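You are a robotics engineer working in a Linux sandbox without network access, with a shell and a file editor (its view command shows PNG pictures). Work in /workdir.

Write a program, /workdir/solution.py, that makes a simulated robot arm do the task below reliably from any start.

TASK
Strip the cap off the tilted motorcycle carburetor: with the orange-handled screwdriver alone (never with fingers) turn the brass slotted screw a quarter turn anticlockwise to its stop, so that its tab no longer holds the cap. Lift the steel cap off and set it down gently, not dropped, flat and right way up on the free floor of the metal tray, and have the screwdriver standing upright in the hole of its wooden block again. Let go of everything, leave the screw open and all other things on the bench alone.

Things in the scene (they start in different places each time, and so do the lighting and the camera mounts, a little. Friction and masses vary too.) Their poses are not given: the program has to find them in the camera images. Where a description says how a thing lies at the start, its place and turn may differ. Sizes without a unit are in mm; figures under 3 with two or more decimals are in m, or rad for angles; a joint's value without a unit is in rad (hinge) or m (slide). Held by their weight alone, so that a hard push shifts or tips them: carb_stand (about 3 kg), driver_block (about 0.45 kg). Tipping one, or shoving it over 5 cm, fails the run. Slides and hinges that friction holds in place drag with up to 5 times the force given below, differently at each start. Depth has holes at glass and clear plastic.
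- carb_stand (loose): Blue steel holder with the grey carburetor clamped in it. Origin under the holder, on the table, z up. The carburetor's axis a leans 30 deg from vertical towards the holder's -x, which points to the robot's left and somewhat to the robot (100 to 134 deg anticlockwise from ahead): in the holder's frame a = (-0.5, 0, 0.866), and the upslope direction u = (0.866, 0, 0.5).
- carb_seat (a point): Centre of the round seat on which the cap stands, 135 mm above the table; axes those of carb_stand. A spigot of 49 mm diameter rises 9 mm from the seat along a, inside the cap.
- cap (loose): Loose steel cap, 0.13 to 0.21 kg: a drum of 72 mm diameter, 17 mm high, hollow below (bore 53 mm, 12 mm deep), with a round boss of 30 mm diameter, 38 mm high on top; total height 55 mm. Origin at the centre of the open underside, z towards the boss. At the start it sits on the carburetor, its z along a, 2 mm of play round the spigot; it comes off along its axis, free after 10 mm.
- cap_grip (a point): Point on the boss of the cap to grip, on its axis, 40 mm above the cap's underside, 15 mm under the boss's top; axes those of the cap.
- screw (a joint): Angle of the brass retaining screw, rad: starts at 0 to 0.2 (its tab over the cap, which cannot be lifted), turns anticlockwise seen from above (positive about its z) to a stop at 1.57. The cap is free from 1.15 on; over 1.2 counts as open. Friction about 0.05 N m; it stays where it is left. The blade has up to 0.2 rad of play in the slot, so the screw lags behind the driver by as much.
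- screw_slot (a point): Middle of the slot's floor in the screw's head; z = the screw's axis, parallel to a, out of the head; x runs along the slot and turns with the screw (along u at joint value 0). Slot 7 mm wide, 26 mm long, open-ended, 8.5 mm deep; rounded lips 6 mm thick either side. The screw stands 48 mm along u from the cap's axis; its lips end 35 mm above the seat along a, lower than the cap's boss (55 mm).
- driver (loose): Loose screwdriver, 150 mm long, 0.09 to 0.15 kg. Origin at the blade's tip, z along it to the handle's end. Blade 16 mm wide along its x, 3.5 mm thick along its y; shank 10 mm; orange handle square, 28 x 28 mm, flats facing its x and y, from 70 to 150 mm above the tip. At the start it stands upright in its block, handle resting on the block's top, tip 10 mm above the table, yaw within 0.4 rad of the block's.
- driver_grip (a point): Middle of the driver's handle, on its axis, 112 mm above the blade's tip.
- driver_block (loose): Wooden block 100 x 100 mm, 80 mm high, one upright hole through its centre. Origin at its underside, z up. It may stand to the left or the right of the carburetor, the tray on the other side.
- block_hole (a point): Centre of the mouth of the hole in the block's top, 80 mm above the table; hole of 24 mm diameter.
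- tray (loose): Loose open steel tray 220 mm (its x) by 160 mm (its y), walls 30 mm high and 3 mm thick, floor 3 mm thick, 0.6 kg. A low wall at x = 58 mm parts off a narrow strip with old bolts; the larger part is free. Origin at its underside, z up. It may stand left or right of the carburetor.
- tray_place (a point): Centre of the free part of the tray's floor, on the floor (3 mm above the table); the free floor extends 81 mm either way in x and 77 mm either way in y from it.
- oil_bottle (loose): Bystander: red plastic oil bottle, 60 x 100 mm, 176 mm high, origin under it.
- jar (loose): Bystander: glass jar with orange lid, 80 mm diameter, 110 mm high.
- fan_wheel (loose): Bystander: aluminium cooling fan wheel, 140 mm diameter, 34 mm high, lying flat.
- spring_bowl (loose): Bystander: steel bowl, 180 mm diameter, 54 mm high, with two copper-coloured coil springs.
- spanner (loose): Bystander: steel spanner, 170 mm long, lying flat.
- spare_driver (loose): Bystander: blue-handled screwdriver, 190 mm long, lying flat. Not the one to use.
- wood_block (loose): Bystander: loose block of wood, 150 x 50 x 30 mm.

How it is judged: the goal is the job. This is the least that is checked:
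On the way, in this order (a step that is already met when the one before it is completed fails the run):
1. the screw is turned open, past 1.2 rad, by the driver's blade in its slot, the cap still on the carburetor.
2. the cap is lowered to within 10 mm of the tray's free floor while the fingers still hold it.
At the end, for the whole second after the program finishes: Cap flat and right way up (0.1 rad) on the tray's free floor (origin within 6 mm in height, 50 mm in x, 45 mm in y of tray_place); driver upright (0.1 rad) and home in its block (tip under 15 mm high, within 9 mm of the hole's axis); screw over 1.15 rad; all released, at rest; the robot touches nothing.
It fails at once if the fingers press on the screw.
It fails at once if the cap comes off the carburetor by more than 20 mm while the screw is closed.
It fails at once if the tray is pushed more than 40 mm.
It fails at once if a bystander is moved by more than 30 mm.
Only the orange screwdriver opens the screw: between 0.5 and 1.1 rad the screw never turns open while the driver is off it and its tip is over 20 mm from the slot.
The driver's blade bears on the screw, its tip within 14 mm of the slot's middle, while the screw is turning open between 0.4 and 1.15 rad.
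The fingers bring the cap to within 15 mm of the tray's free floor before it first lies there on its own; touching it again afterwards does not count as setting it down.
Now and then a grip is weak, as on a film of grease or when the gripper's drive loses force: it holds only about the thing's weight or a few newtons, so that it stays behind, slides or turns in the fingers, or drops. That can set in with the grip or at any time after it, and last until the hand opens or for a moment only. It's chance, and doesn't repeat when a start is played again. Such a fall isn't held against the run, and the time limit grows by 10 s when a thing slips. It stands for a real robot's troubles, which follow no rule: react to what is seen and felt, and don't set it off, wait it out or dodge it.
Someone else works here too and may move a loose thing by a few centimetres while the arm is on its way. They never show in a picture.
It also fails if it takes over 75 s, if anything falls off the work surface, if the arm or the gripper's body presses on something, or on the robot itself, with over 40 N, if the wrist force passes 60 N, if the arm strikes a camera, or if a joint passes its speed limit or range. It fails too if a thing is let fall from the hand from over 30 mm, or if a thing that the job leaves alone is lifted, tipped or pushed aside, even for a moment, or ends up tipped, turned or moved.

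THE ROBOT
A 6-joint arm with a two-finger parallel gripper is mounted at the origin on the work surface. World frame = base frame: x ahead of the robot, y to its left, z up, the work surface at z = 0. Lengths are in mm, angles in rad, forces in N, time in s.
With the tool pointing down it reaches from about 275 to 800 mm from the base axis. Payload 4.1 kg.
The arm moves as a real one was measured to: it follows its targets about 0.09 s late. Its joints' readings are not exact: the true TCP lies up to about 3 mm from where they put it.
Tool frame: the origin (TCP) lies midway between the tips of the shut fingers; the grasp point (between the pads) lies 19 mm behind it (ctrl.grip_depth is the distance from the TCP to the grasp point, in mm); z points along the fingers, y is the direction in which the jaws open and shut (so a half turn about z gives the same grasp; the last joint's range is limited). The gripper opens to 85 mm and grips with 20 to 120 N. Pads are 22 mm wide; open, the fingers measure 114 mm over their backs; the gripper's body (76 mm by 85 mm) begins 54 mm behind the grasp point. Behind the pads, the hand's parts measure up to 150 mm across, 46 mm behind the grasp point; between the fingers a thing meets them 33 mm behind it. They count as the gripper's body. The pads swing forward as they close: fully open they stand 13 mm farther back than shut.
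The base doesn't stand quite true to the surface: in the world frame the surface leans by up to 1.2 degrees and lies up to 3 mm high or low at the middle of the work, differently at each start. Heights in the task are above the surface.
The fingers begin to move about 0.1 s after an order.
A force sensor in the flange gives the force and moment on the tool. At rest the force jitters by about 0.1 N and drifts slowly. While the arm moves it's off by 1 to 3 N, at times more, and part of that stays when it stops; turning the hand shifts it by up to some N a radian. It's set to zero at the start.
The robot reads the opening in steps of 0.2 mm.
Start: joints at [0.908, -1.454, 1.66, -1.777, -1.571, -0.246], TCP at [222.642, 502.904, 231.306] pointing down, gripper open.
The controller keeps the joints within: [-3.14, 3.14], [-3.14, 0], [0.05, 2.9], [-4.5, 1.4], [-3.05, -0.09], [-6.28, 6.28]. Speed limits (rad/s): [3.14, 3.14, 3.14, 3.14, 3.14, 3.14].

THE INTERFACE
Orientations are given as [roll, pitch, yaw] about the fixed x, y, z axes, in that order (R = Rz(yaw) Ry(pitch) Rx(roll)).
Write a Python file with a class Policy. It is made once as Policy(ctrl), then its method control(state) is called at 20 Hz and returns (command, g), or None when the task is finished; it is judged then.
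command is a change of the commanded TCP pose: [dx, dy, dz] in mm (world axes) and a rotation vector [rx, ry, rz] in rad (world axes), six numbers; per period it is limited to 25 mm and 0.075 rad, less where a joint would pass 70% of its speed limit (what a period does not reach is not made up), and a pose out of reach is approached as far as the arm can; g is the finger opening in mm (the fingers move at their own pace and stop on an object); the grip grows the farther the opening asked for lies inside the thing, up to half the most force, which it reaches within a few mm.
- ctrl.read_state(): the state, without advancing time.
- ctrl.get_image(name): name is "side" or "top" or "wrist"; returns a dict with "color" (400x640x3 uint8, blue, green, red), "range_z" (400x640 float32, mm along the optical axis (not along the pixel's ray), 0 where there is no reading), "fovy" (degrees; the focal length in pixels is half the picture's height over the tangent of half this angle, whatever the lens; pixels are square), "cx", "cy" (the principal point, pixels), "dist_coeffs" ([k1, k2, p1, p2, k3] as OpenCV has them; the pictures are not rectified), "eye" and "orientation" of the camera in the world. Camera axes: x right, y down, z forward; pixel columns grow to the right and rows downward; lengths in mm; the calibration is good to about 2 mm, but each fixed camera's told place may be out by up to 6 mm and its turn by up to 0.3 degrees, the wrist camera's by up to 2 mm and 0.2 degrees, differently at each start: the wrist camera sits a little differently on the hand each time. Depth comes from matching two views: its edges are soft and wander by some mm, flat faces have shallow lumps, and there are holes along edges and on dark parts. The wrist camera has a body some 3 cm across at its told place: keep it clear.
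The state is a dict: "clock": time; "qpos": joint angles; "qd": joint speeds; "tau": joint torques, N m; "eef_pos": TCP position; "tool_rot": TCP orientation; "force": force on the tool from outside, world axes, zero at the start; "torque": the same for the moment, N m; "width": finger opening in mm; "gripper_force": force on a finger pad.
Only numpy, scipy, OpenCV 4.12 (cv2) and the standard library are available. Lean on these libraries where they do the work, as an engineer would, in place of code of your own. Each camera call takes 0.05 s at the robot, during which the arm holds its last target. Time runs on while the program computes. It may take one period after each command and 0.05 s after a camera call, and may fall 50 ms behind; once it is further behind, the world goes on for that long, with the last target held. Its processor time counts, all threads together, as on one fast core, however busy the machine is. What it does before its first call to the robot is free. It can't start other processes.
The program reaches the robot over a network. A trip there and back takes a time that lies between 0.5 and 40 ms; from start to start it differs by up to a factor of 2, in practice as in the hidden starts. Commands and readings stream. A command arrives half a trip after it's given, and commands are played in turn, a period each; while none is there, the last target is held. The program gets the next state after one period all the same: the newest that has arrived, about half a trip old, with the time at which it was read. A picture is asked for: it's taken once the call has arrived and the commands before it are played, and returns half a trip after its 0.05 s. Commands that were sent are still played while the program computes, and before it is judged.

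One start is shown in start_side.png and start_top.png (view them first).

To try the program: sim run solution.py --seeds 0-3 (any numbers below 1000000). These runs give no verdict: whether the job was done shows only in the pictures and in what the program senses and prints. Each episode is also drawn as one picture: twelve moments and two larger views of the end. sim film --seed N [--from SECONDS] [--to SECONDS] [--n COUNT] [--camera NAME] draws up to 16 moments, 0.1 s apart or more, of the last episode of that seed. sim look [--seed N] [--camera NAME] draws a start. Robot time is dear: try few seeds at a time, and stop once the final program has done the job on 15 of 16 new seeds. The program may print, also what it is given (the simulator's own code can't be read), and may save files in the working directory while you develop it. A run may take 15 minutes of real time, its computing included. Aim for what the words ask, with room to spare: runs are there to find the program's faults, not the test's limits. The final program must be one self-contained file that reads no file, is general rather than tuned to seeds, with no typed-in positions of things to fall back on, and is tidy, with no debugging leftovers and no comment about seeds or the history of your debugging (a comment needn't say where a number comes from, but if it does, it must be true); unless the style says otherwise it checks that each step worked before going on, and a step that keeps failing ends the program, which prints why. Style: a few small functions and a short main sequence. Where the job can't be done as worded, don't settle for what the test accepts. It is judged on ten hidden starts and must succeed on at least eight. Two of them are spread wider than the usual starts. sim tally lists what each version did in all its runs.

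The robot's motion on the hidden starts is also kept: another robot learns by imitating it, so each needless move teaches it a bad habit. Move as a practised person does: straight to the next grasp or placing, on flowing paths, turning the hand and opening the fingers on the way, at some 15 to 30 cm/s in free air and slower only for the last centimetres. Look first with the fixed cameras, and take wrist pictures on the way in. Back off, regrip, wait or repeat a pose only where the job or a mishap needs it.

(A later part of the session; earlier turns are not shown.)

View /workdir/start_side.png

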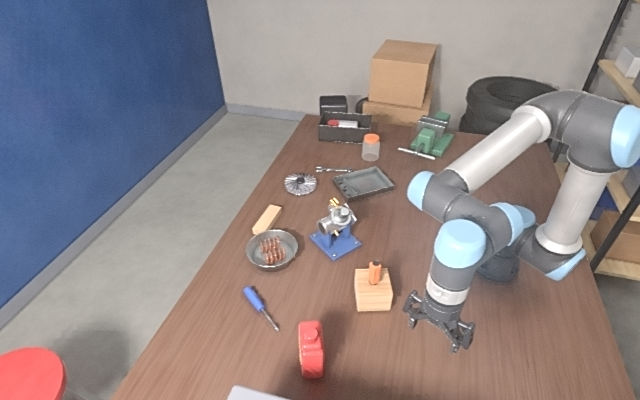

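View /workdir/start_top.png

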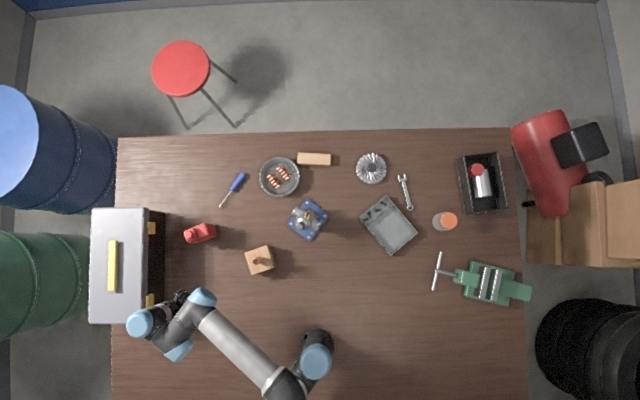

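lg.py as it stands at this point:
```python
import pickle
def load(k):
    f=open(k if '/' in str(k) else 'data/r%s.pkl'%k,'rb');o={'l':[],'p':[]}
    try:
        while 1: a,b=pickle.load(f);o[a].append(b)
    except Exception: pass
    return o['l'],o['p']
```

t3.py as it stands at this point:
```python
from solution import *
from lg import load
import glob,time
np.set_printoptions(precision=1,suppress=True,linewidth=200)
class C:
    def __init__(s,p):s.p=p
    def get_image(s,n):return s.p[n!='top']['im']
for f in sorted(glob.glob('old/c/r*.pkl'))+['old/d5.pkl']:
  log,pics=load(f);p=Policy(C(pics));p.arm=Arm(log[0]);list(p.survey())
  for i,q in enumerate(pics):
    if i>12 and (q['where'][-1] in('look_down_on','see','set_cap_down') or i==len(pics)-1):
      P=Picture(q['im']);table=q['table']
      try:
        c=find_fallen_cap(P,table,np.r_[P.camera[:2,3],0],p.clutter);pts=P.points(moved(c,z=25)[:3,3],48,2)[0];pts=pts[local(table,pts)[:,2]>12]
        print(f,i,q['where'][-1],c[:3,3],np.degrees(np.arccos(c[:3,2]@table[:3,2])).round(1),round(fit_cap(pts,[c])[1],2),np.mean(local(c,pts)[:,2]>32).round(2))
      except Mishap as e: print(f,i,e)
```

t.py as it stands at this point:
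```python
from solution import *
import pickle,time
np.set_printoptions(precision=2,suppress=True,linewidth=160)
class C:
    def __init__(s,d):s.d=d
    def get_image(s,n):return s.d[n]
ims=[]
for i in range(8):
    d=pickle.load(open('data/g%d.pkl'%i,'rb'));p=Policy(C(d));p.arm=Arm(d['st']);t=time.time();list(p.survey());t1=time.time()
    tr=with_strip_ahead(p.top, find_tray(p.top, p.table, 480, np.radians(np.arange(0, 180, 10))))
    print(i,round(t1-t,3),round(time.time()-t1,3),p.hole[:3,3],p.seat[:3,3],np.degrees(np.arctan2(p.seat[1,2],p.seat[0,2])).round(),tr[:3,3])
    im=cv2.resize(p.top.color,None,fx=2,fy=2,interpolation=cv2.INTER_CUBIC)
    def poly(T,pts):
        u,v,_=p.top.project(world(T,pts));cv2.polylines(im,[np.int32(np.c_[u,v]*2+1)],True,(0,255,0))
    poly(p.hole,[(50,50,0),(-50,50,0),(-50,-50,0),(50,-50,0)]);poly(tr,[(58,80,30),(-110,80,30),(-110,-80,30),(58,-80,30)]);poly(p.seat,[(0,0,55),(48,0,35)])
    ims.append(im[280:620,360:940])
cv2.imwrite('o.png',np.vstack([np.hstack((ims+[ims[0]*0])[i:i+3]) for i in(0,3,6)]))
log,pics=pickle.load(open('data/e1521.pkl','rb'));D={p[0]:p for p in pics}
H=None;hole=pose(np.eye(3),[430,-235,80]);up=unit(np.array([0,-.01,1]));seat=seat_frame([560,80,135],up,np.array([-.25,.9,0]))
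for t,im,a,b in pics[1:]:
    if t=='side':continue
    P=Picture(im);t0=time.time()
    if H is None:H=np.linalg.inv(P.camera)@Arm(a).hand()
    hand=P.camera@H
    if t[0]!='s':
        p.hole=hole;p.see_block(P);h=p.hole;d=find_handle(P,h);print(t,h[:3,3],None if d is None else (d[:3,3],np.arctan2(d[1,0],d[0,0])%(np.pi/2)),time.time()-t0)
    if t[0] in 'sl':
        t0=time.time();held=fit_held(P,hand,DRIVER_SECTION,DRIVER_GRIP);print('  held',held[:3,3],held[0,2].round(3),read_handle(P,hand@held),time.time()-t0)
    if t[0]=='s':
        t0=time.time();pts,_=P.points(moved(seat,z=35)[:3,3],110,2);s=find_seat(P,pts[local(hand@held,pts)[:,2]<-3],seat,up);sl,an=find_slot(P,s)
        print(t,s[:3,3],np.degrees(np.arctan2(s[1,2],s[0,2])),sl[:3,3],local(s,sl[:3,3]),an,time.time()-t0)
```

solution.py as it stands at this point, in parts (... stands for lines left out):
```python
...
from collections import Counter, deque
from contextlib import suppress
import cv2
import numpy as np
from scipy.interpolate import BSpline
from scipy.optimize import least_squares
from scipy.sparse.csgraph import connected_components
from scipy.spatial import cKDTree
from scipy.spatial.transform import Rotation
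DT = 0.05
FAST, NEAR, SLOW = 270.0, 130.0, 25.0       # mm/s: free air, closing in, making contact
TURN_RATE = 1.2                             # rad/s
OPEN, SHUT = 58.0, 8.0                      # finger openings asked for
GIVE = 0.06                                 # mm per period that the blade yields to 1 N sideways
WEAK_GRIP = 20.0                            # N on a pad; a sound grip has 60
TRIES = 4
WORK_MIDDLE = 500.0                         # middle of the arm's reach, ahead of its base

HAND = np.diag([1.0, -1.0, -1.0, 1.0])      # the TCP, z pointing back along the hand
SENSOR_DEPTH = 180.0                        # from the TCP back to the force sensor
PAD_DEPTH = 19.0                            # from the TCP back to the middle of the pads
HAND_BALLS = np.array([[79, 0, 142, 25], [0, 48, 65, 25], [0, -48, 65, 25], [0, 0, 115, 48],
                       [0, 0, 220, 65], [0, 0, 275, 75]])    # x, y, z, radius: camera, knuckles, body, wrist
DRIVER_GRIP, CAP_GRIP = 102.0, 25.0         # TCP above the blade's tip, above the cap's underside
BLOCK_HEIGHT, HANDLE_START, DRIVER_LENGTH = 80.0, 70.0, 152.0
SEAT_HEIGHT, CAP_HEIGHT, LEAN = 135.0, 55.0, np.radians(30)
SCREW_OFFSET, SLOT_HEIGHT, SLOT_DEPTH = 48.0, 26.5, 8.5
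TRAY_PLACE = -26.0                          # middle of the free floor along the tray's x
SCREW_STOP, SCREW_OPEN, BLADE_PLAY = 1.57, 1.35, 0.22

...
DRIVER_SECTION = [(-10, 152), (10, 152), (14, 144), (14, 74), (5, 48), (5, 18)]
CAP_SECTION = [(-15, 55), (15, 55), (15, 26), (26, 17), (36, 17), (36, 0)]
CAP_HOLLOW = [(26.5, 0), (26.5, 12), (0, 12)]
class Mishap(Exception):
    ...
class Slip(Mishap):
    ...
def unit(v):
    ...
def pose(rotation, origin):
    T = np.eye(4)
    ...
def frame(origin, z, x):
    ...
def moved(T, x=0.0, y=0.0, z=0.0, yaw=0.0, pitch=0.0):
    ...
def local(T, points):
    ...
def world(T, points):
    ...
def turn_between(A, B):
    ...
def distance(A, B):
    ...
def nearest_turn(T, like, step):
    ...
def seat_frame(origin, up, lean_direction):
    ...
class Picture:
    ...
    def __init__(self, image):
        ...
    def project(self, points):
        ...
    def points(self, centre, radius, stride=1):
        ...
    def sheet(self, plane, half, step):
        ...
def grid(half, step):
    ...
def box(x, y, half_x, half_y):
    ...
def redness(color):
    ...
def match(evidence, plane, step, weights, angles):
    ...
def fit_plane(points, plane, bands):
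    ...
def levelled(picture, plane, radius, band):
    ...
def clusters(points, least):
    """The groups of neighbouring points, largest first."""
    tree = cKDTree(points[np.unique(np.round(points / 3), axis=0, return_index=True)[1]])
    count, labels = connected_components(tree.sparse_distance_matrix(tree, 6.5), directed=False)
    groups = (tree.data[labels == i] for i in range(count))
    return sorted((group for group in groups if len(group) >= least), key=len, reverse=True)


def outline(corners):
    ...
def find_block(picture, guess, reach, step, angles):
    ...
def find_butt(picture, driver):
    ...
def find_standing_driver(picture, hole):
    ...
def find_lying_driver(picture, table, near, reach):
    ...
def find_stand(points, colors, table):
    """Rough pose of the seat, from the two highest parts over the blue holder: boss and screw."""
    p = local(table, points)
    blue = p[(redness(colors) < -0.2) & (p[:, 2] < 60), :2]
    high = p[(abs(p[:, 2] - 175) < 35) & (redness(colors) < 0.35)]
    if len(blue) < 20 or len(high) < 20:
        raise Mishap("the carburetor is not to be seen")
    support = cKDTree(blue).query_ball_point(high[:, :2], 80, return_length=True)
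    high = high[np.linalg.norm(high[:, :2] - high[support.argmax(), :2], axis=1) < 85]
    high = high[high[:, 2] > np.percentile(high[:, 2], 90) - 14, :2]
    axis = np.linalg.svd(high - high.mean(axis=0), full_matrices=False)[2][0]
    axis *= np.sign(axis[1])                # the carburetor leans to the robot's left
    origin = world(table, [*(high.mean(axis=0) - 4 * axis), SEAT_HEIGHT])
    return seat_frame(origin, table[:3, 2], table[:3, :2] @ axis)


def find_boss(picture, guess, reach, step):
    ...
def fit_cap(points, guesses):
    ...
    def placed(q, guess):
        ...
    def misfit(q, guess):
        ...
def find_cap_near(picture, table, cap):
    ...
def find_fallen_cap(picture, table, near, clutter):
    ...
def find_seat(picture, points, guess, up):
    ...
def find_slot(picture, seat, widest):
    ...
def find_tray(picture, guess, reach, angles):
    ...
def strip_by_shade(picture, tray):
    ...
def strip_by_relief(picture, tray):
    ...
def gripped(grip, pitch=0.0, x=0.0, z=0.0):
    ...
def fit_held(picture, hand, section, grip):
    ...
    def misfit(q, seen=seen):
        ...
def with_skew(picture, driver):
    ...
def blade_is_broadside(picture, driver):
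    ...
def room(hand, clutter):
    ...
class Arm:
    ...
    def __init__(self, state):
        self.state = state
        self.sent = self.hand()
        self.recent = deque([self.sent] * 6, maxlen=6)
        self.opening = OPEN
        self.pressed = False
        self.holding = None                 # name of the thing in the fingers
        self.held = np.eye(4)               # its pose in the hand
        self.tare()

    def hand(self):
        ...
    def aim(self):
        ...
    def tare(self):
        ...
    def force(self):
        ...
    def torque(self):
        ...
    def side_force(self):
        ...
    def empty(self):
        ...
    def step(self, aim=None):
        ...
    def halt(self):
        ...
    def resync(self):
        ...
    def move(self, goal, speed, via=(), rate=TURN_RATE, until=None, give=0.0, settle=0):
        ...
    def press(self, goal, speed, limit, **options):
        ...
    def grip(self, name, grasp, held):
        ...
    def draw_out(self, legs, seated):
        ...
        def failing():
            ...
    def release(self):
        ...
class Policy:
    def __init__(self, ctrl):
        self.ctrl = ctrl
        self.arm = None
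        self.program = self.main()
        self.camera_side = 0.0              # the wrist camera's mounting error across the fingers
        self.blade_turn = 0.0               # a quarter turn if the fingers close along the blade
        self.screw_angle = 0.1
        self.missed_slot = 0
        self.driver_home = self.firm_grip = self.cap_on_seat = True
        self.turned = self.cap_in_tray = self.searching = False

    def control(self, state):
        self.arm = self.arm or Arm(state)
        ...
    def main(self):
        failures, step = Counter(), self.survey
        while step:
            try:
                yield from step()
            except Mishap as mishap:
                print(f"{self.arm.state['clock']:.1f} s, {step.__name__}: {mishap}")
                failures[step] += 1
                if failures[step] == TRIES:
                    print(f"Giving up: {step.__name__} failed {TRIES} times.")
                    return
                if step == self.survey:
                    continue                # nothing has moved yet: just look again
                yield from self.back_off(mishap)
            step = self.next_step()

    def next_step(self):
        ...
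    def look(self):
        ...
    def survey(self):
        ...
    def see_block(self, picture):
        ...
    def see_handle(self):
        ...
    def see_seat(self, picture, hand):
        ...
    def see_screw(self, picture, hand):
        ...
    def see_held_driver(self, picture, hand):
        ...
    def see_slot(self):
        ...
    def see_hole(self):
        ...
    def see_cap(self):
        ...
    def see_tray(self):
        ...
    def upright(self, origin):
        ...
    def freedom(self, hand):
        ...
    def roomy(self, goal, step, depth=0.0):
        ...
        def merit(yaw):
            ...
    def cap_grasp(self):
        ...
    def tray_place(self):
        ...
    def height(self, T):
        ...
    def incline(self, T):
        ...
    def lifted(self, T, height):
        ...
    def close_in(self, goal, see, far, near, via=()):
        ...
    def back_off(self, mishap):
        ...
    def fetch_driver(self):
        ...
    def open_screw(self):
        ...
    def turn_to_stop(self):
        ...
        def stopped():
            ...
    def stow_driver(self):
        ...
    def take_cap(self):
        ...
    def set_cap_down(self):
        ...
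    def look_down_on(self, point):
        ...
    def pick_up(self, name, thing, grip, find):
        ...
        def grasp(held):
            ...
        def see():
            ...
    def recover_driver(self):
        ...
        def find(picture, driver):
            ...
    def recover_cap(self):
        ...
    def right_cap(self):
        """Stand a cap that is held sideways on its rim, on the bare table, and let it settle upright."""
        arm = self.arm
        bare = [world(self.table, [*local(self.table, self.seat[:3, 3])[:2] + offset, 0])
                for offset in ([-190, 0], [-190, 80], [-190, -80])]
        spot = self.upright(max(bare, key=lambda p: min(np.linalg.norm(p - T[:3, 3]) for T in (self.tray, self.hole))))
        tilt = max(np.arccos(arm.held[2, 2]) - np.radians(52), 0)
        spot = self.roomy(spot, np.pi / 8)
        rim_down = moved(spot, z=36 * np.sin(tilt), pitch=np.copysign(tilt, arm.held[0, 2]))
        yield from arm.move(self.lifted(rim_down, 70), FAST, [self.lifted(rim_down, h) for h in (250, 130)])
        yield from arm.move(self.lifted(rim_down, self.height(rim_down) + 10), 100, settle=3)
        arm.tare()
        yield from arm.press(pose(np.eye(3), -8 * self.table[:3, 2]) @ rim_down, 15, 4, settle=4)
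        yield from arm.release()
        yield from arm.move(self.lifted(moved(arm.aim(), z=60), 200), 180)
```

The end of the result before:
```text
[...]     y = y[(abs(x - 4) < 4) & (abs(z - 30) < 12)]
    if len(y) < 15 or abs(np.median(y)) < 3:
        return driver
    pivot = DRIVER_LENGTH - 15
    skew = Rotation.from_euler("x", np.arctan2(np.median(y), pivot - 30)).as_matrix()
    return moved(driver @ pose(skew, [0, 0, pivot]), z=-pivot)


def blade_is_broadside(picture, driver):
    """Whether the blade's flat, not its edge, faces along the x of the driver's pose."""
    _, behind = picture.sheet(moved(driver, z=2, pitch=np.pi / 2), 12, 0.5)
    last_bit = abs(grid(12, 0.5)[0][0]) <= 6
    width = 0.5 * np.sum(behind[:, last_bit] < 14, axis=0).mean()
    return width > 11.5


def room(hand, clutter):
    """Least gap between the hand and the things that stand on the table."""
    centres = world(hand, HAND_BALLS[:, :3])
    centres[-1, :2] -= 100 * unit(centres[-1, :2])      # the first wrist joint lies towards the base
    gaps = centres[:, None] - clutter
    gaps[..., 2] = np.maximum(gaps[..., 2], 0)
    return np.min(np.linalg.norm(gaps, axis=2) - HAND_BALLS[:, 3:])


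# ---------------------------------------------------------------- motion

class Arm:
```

```bash
cd /workdir; python3 - <<'E'
s=open('solution.py').read()
def rep(a,b):
    global s
    assert s.count(a)==1,(s.count(a),a)
    s=s.replace(a,b)
rep('''    tree = cKDTree(points[np.unique''','''    if len(points) < least:
        return []
    tree = cKDTree(points[np.unique''')
rep('''    support = cKDTree(blue).query_ball_point(high[:, :2], 80, return_length=True)
''','''    support = np.prod([cKDTree(part).query_ball_point(high[:, :2], 80, return_length=True)
                       for part in (blue, high[:, :2])], axis=0)
''')
rep('''        spot = self.upright(max(bare, key=lambda p: min(np.linalg.norm(p - T[:3, 3]) for T in (self.tray, self.hole))))
        tilt = max(np.arccos(arm.held[2, 2]) - np.radians(52), 0)
        spot = self.roomy(spot, np.pi / 8)
''','''        farthest = max(bare, key=lambda p: min(np.linalg.norm(p - T[:3, 3]) for T in (self.tray, self.hole)))
        spot = self.roomy(self.upright(farthest), np.pi / 8)
        tilt = max(np.arccos(arm.held[2, 2]) - np.radians(52), 0)       # what the hand cannot lean
''')
rep('''            step = self.next_step()
''','''            step = self.next_step()
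        print(f"Done: the screw is open ({self.screw_angle:.2f} rad), the driver home, the cap in the tray.")
''')
rep('''        self.turned = self.cap_in_tray = self.searching = False
''','''        self.turned = self.cap_in_tray = self.searching = False
        self.table = self.hole = self.seat = self.tray = None       # poses, set by survey()
        self.clutter = self.hand_from_camera = None
''')
rep('''HAND_BALLS = np.array([[79, 0, 142, 25], [0, 48, 65, 25], [0, -48, 65, 25], [0, 0, 115, 48],
                       [0, 0, 220, 65], [0, 0, 275, 75]])    # x, y, z, radius: camera, knuckles, body, wrist
''','''HAND_BALLS = np.array([                     # x, y, z, radius: camera, knuckles, body, wrist joints
    [79, 0, 142, 25], [0, 48, 65, 25], [0, -48, 65, 25], [0, 0, 115, 48], [0, 0, 220, 65], [0, 0, 275, 75]])
''')
rep('''        self.pressed = False
''','''        self.pressed = False                # whether the wrist force is high
''')
open('solution.py','w').write(s)
E
cat > t.py <<'E'
from solution import *
import pickle
class C:
    def __init__(s,d):s.d=d
    def get_image(s,n):return s.d[n]
for i in range(8):
    d=pickle.load(open('data/g%d.pkl'%i,'rb'));p=Policy(C(d));p.arm=Arm(d['st']);list(p.survey());print(p.seat[:3,3].round(),end=' ')
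E
python3 t.py; echo; sim run solution.py --seeds 100-107 | grep -v "^  printed"
```

```text
[552. 119. 135.] [575.  74. 136.] [615. -28. 134.] [616. 126. 138.] [601.  77. 134.] [527.  -5. 135.] [614.  47. 134.] [593.  53. 134.] 
seed 100: ran (28.16 s, 0.1 s of it while the program computed)
  peaks (forces smoothed over 0.04 s; joint_speed as a share of its limit): {'wrist_N': 5.32, 'joint_speed': 0.55}
    Done: the screw is open (1.56 rad), the driver home, the cap in the tray.
seed 101: ran (28.69 s, 0.13 s of it while the program computed)
  peaks (forces smoothed over 0.04 s; joint_speed as a share of its limit): {'wrist_N': 13.98, 'joint_speed': 0.37}
    Done: the screw is open (1.56 rad), the driver home, the cap in the tray.
seed 102: ran (24.35 s)
  peaks (forces smoothed over 0.04 s; joint_speed as a share of its limit): {'wrist_N': 7.75, 'joint_speed': 0.32}
    Done: the screw is open (1.59 rad), the driver home, the cap in the tray.
seed 103: ran (25.01 s)
  peaks (forces smoothed over 0.04 s; joint_speed as a share of its limit): {'wrist_N': 4.84, 'joint_speed': 0.31}
    Done: the screw is open (1.53 rad), the driver home, the cap in the tray.
seed 104: ran (27.72 s, 0.1 s of it while the program computed)
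  peaks (forces smoothed over 0.04 s; joint_speed as a share of its limit): {'wrist_N': 7.94, 'joint_speed': 0.5}
    Done: the screw is open (1.59 rad), the driver home, the cap in the tray.
seed 105: ran (24.47 s)
  peaks (forces smoothed over 0.04 s; joint_speed as a share of its limit): {'wrist_N': 5.86, 'joint_speed': 0.32}
    Done: the screw is open (1.50 rad), the driver home, the cap in the tray.
seed 106: ran (25.9 s)
  peaks (forces smoothed over 0.04 s; joint_speed as a share of its limit): {'wrist_N': 10.65, 'joint_speed': 0.31}
    Done: the screw is open (1.56 rad), the driver home, the cap in the tray.
seed 107: ran (27.51 s, 0.05 s of it while the program computed)
  peaks (forces smoothed over 0.04 s; joint_speed as a share of its limit): {'wrist_N': 10.77, 'joint_speed': 0.31}
    Done: the screw is open (1.53 rad), the driver home, the cap in the tray.
seed 100 drawn, picture: /workdir/pics/film_56_100.png
seed 101 drawn, picture: /workdir/pics/film_56_101.png
seed 102 drawn, picture: /workdir/pics/film_56_102.png
seed 103 drawn, picture: /workdir/pics/film_56_103.png
seed 104 drawn, picture: /workdir/pics/film_56_104.png
seed 105 drawn, picture: /workdir/pics/film_56_105.png
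seed 106 drawn, picture: /workdir/pics/film_56_106.png
seed 107 drawn, picture: /workdir/pics/film_56_107.png
8 run
```

```bash
cd /workdir; sim run solution.py --seeds 108-115 | grep -v "^  printed\|drawn"; sim tally | tail -3; python3 - <<'E'
import cv2,glob,numpy as np
ims=[]
for s in range(100,116):
    im=cv2.imread(sorted(glob.glob('pics/film_*_%d.png'%s))[-1])[675:]
    c=np.hstack([cv2.resize(im[:,:600],None,fx=.5,fy=.5,interpolation=cv2.INTER_AREA),im[130:355,740:1070]]);cv2.putText(c,str(s),(5,40),0,.8,(0,255,0),2);ims.append(c)
ims+= [ims[0]*0]*2
cv2.imwrite('o.png',np.vstack([np.hstack(ims[i:i+3]) for i in range(0,18,3)]))
E
```

View /workdir/o.png

```text
seed 108: ran (24.81 s, 0.09 s of it while the program computed)
  peaks (forces smoothed over 0.04 s; joint_speed as a share of its limit): {'wrist_N': 9.53, 'joint_speed': 0.31}
    Done: the screw is open (1.56 rad), the driver home, the cap in the tray.
seed 109: ran (27.13 s, 0.09 s of it while the program computed)
  peaks (forces smoothed over 0.04 s; joint_speed as a share of its limit): {'wrist_N': 11.79, 'joint_speed': 0.62}
    Done: the screw is open (1.65 rad), the driver home, the cap in the tray.
seed 110: ran (27.05 s, 0.08 s of it while the program computed)
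  peaks (forces smoothed over 0.04 s; joint_speed as a share of its limit): {'wrist_N': 5.52, 'joint_speed': 0.51}
    Done: the screw is open (1.56 rad), the driver home, the cap in the tray.
seed 111: ran (27.16 s, 0.1 s of it while the program computed)
  peaks (forces smoothed over 0.04 s; joint_speed as a share of its limit): {'wrist_N': 11.12, 'joint_speed': 0.4}
    Done: the screw is open (1.56 rad), the driver home, the cap in the tray.
seed 112: ran (25.42 s)
  peaks (forces smoothed over 0.04 s; joint_speed as a share of its limit): {'wrist_N': 6.29, 'joint_speed': 0.4}
    Done: the screw is open (1.65 rad), the driver home, the cap in the tray.
seed 113: ran (24.72 s, 0.09 s of it while the program computed)
  peaks (forces smoothed over 0.04 s; joint_speed as a share of its limit): {'wrist_N': 9.84, 'joint_speed': 0.31}
    Done: the screw is open (1.56 rad), the driver home, the cap in the tray.
seed 114: ran (25.19 s)
  peaks (forces smoothed over 0.04 s; joint_speed as a share of its limit): {'wrist_N': 6.82, 'joint_speed': 0.31}
    Done: the screw is open (1.59 rad), the driver home, the cap in the tray.
seed 115: ran (27.83 s, 0.07 s of it while the program computed)
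  peaks (forces smoothed over 0.04 s; joint_speed as a share of its limit): {'wrist_N': 10.99, 'joint_speed': 0.31}
    Done: the screw is open (1.50 rad), the driver home, the cap in the tray.
8 run
version 15, dev.py: 3 runs, on seeds 20-22; peak wrist force 10 N, highest fall 183 mm, largest shift of a thing to be left alone 3 mm
version 16, dev.py: 2 runs, on seeds 7-8; peak wrist force 16 N, highest fall 53 mm, largest shift of a thing to be left alone 8 mm
version 17, solution.py as it stands: 16 runs, on seeds 100-115; peak wrist force 14 N, highest fall 0 mm, largest shift of a thing to be left alone 0 mm
```

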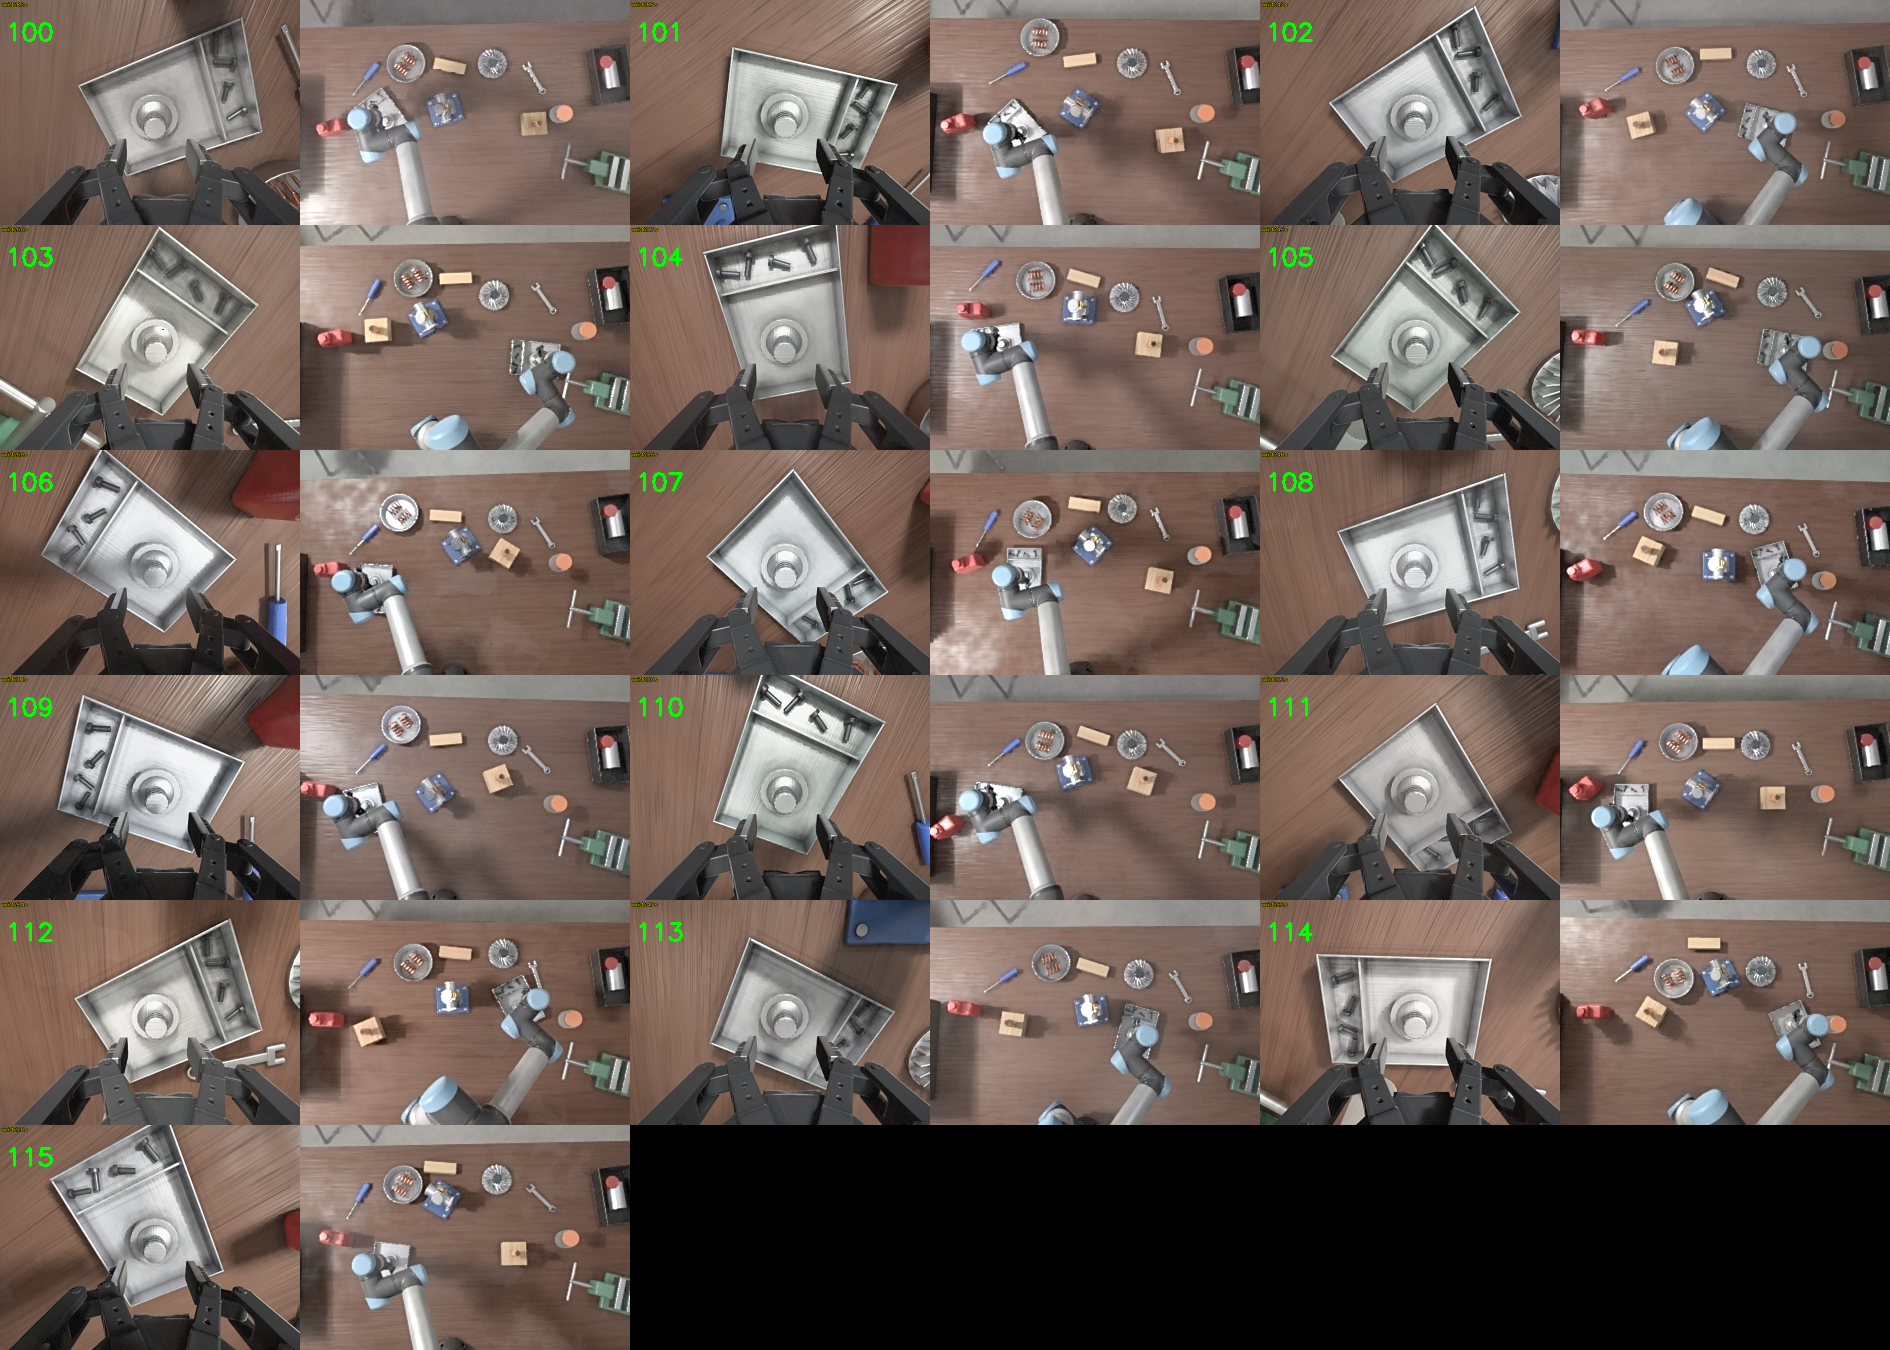

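```bash
cd /workdir; cat > t3.py <<'E'
from solution import *
from lg import load
np.set_printoptions(precision=2,suppress=True)
for f in('old/d5.pkl','old/d6.pkl'):
    log,pics=load(f);seq=iter([0,1,5,6,7,8,8,8])
    class C:
        def get_image(s,n):return pics[next(seq)]['im']
    p=Policy(C());p.arm=Arm(log[0]);list(p.survey())
    st=dict(pics[5]['st']);p.arm=Arm(st);p.driver_home=False
    for _ in p.recover_driver():
        T=p.arm.sent@HAND;st.update(eef_pos=T[:3,3],tool_rot=Rotation.from_matrix(T[:3,:3]).as_euler('xyz'),width=27.5 if p.arm.opening<20 else 58,gripper_force=60)
        if p.arm.opening<20 and not p.arm.holding: g=T[:3,3].copy()
    ref=next(l for l in log if l['clock']>pics[8]['st']['clock'] and l['gripper_force']>40)
    print(f,'grasp now',g,'grasp in the live run',ref['eef_pos'],p.arm.holding,p.next_step().__name__)
E
python3 t3.py; grep -n "seed\|debug\|open(\|pickle" solution.py; sim tally | tail -1
```

```text
old/d5.pkl grasp now [ 496.88 -108.4     6.52] grasp in the live run [ 497.67 -107.94    6.41] driver stow_driver
old/d6.pkl grasp now [408.38 -60.51  13.84] grasp in the live run [408.64 -59.82  14.  ] driver stow_driver
version 17, solution.py as it stands: 16 runs, on seeds 100-115; peak wrist force 14 N, highest fall 0 mm, largest shift of a thing to be left alone 0 mm
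```

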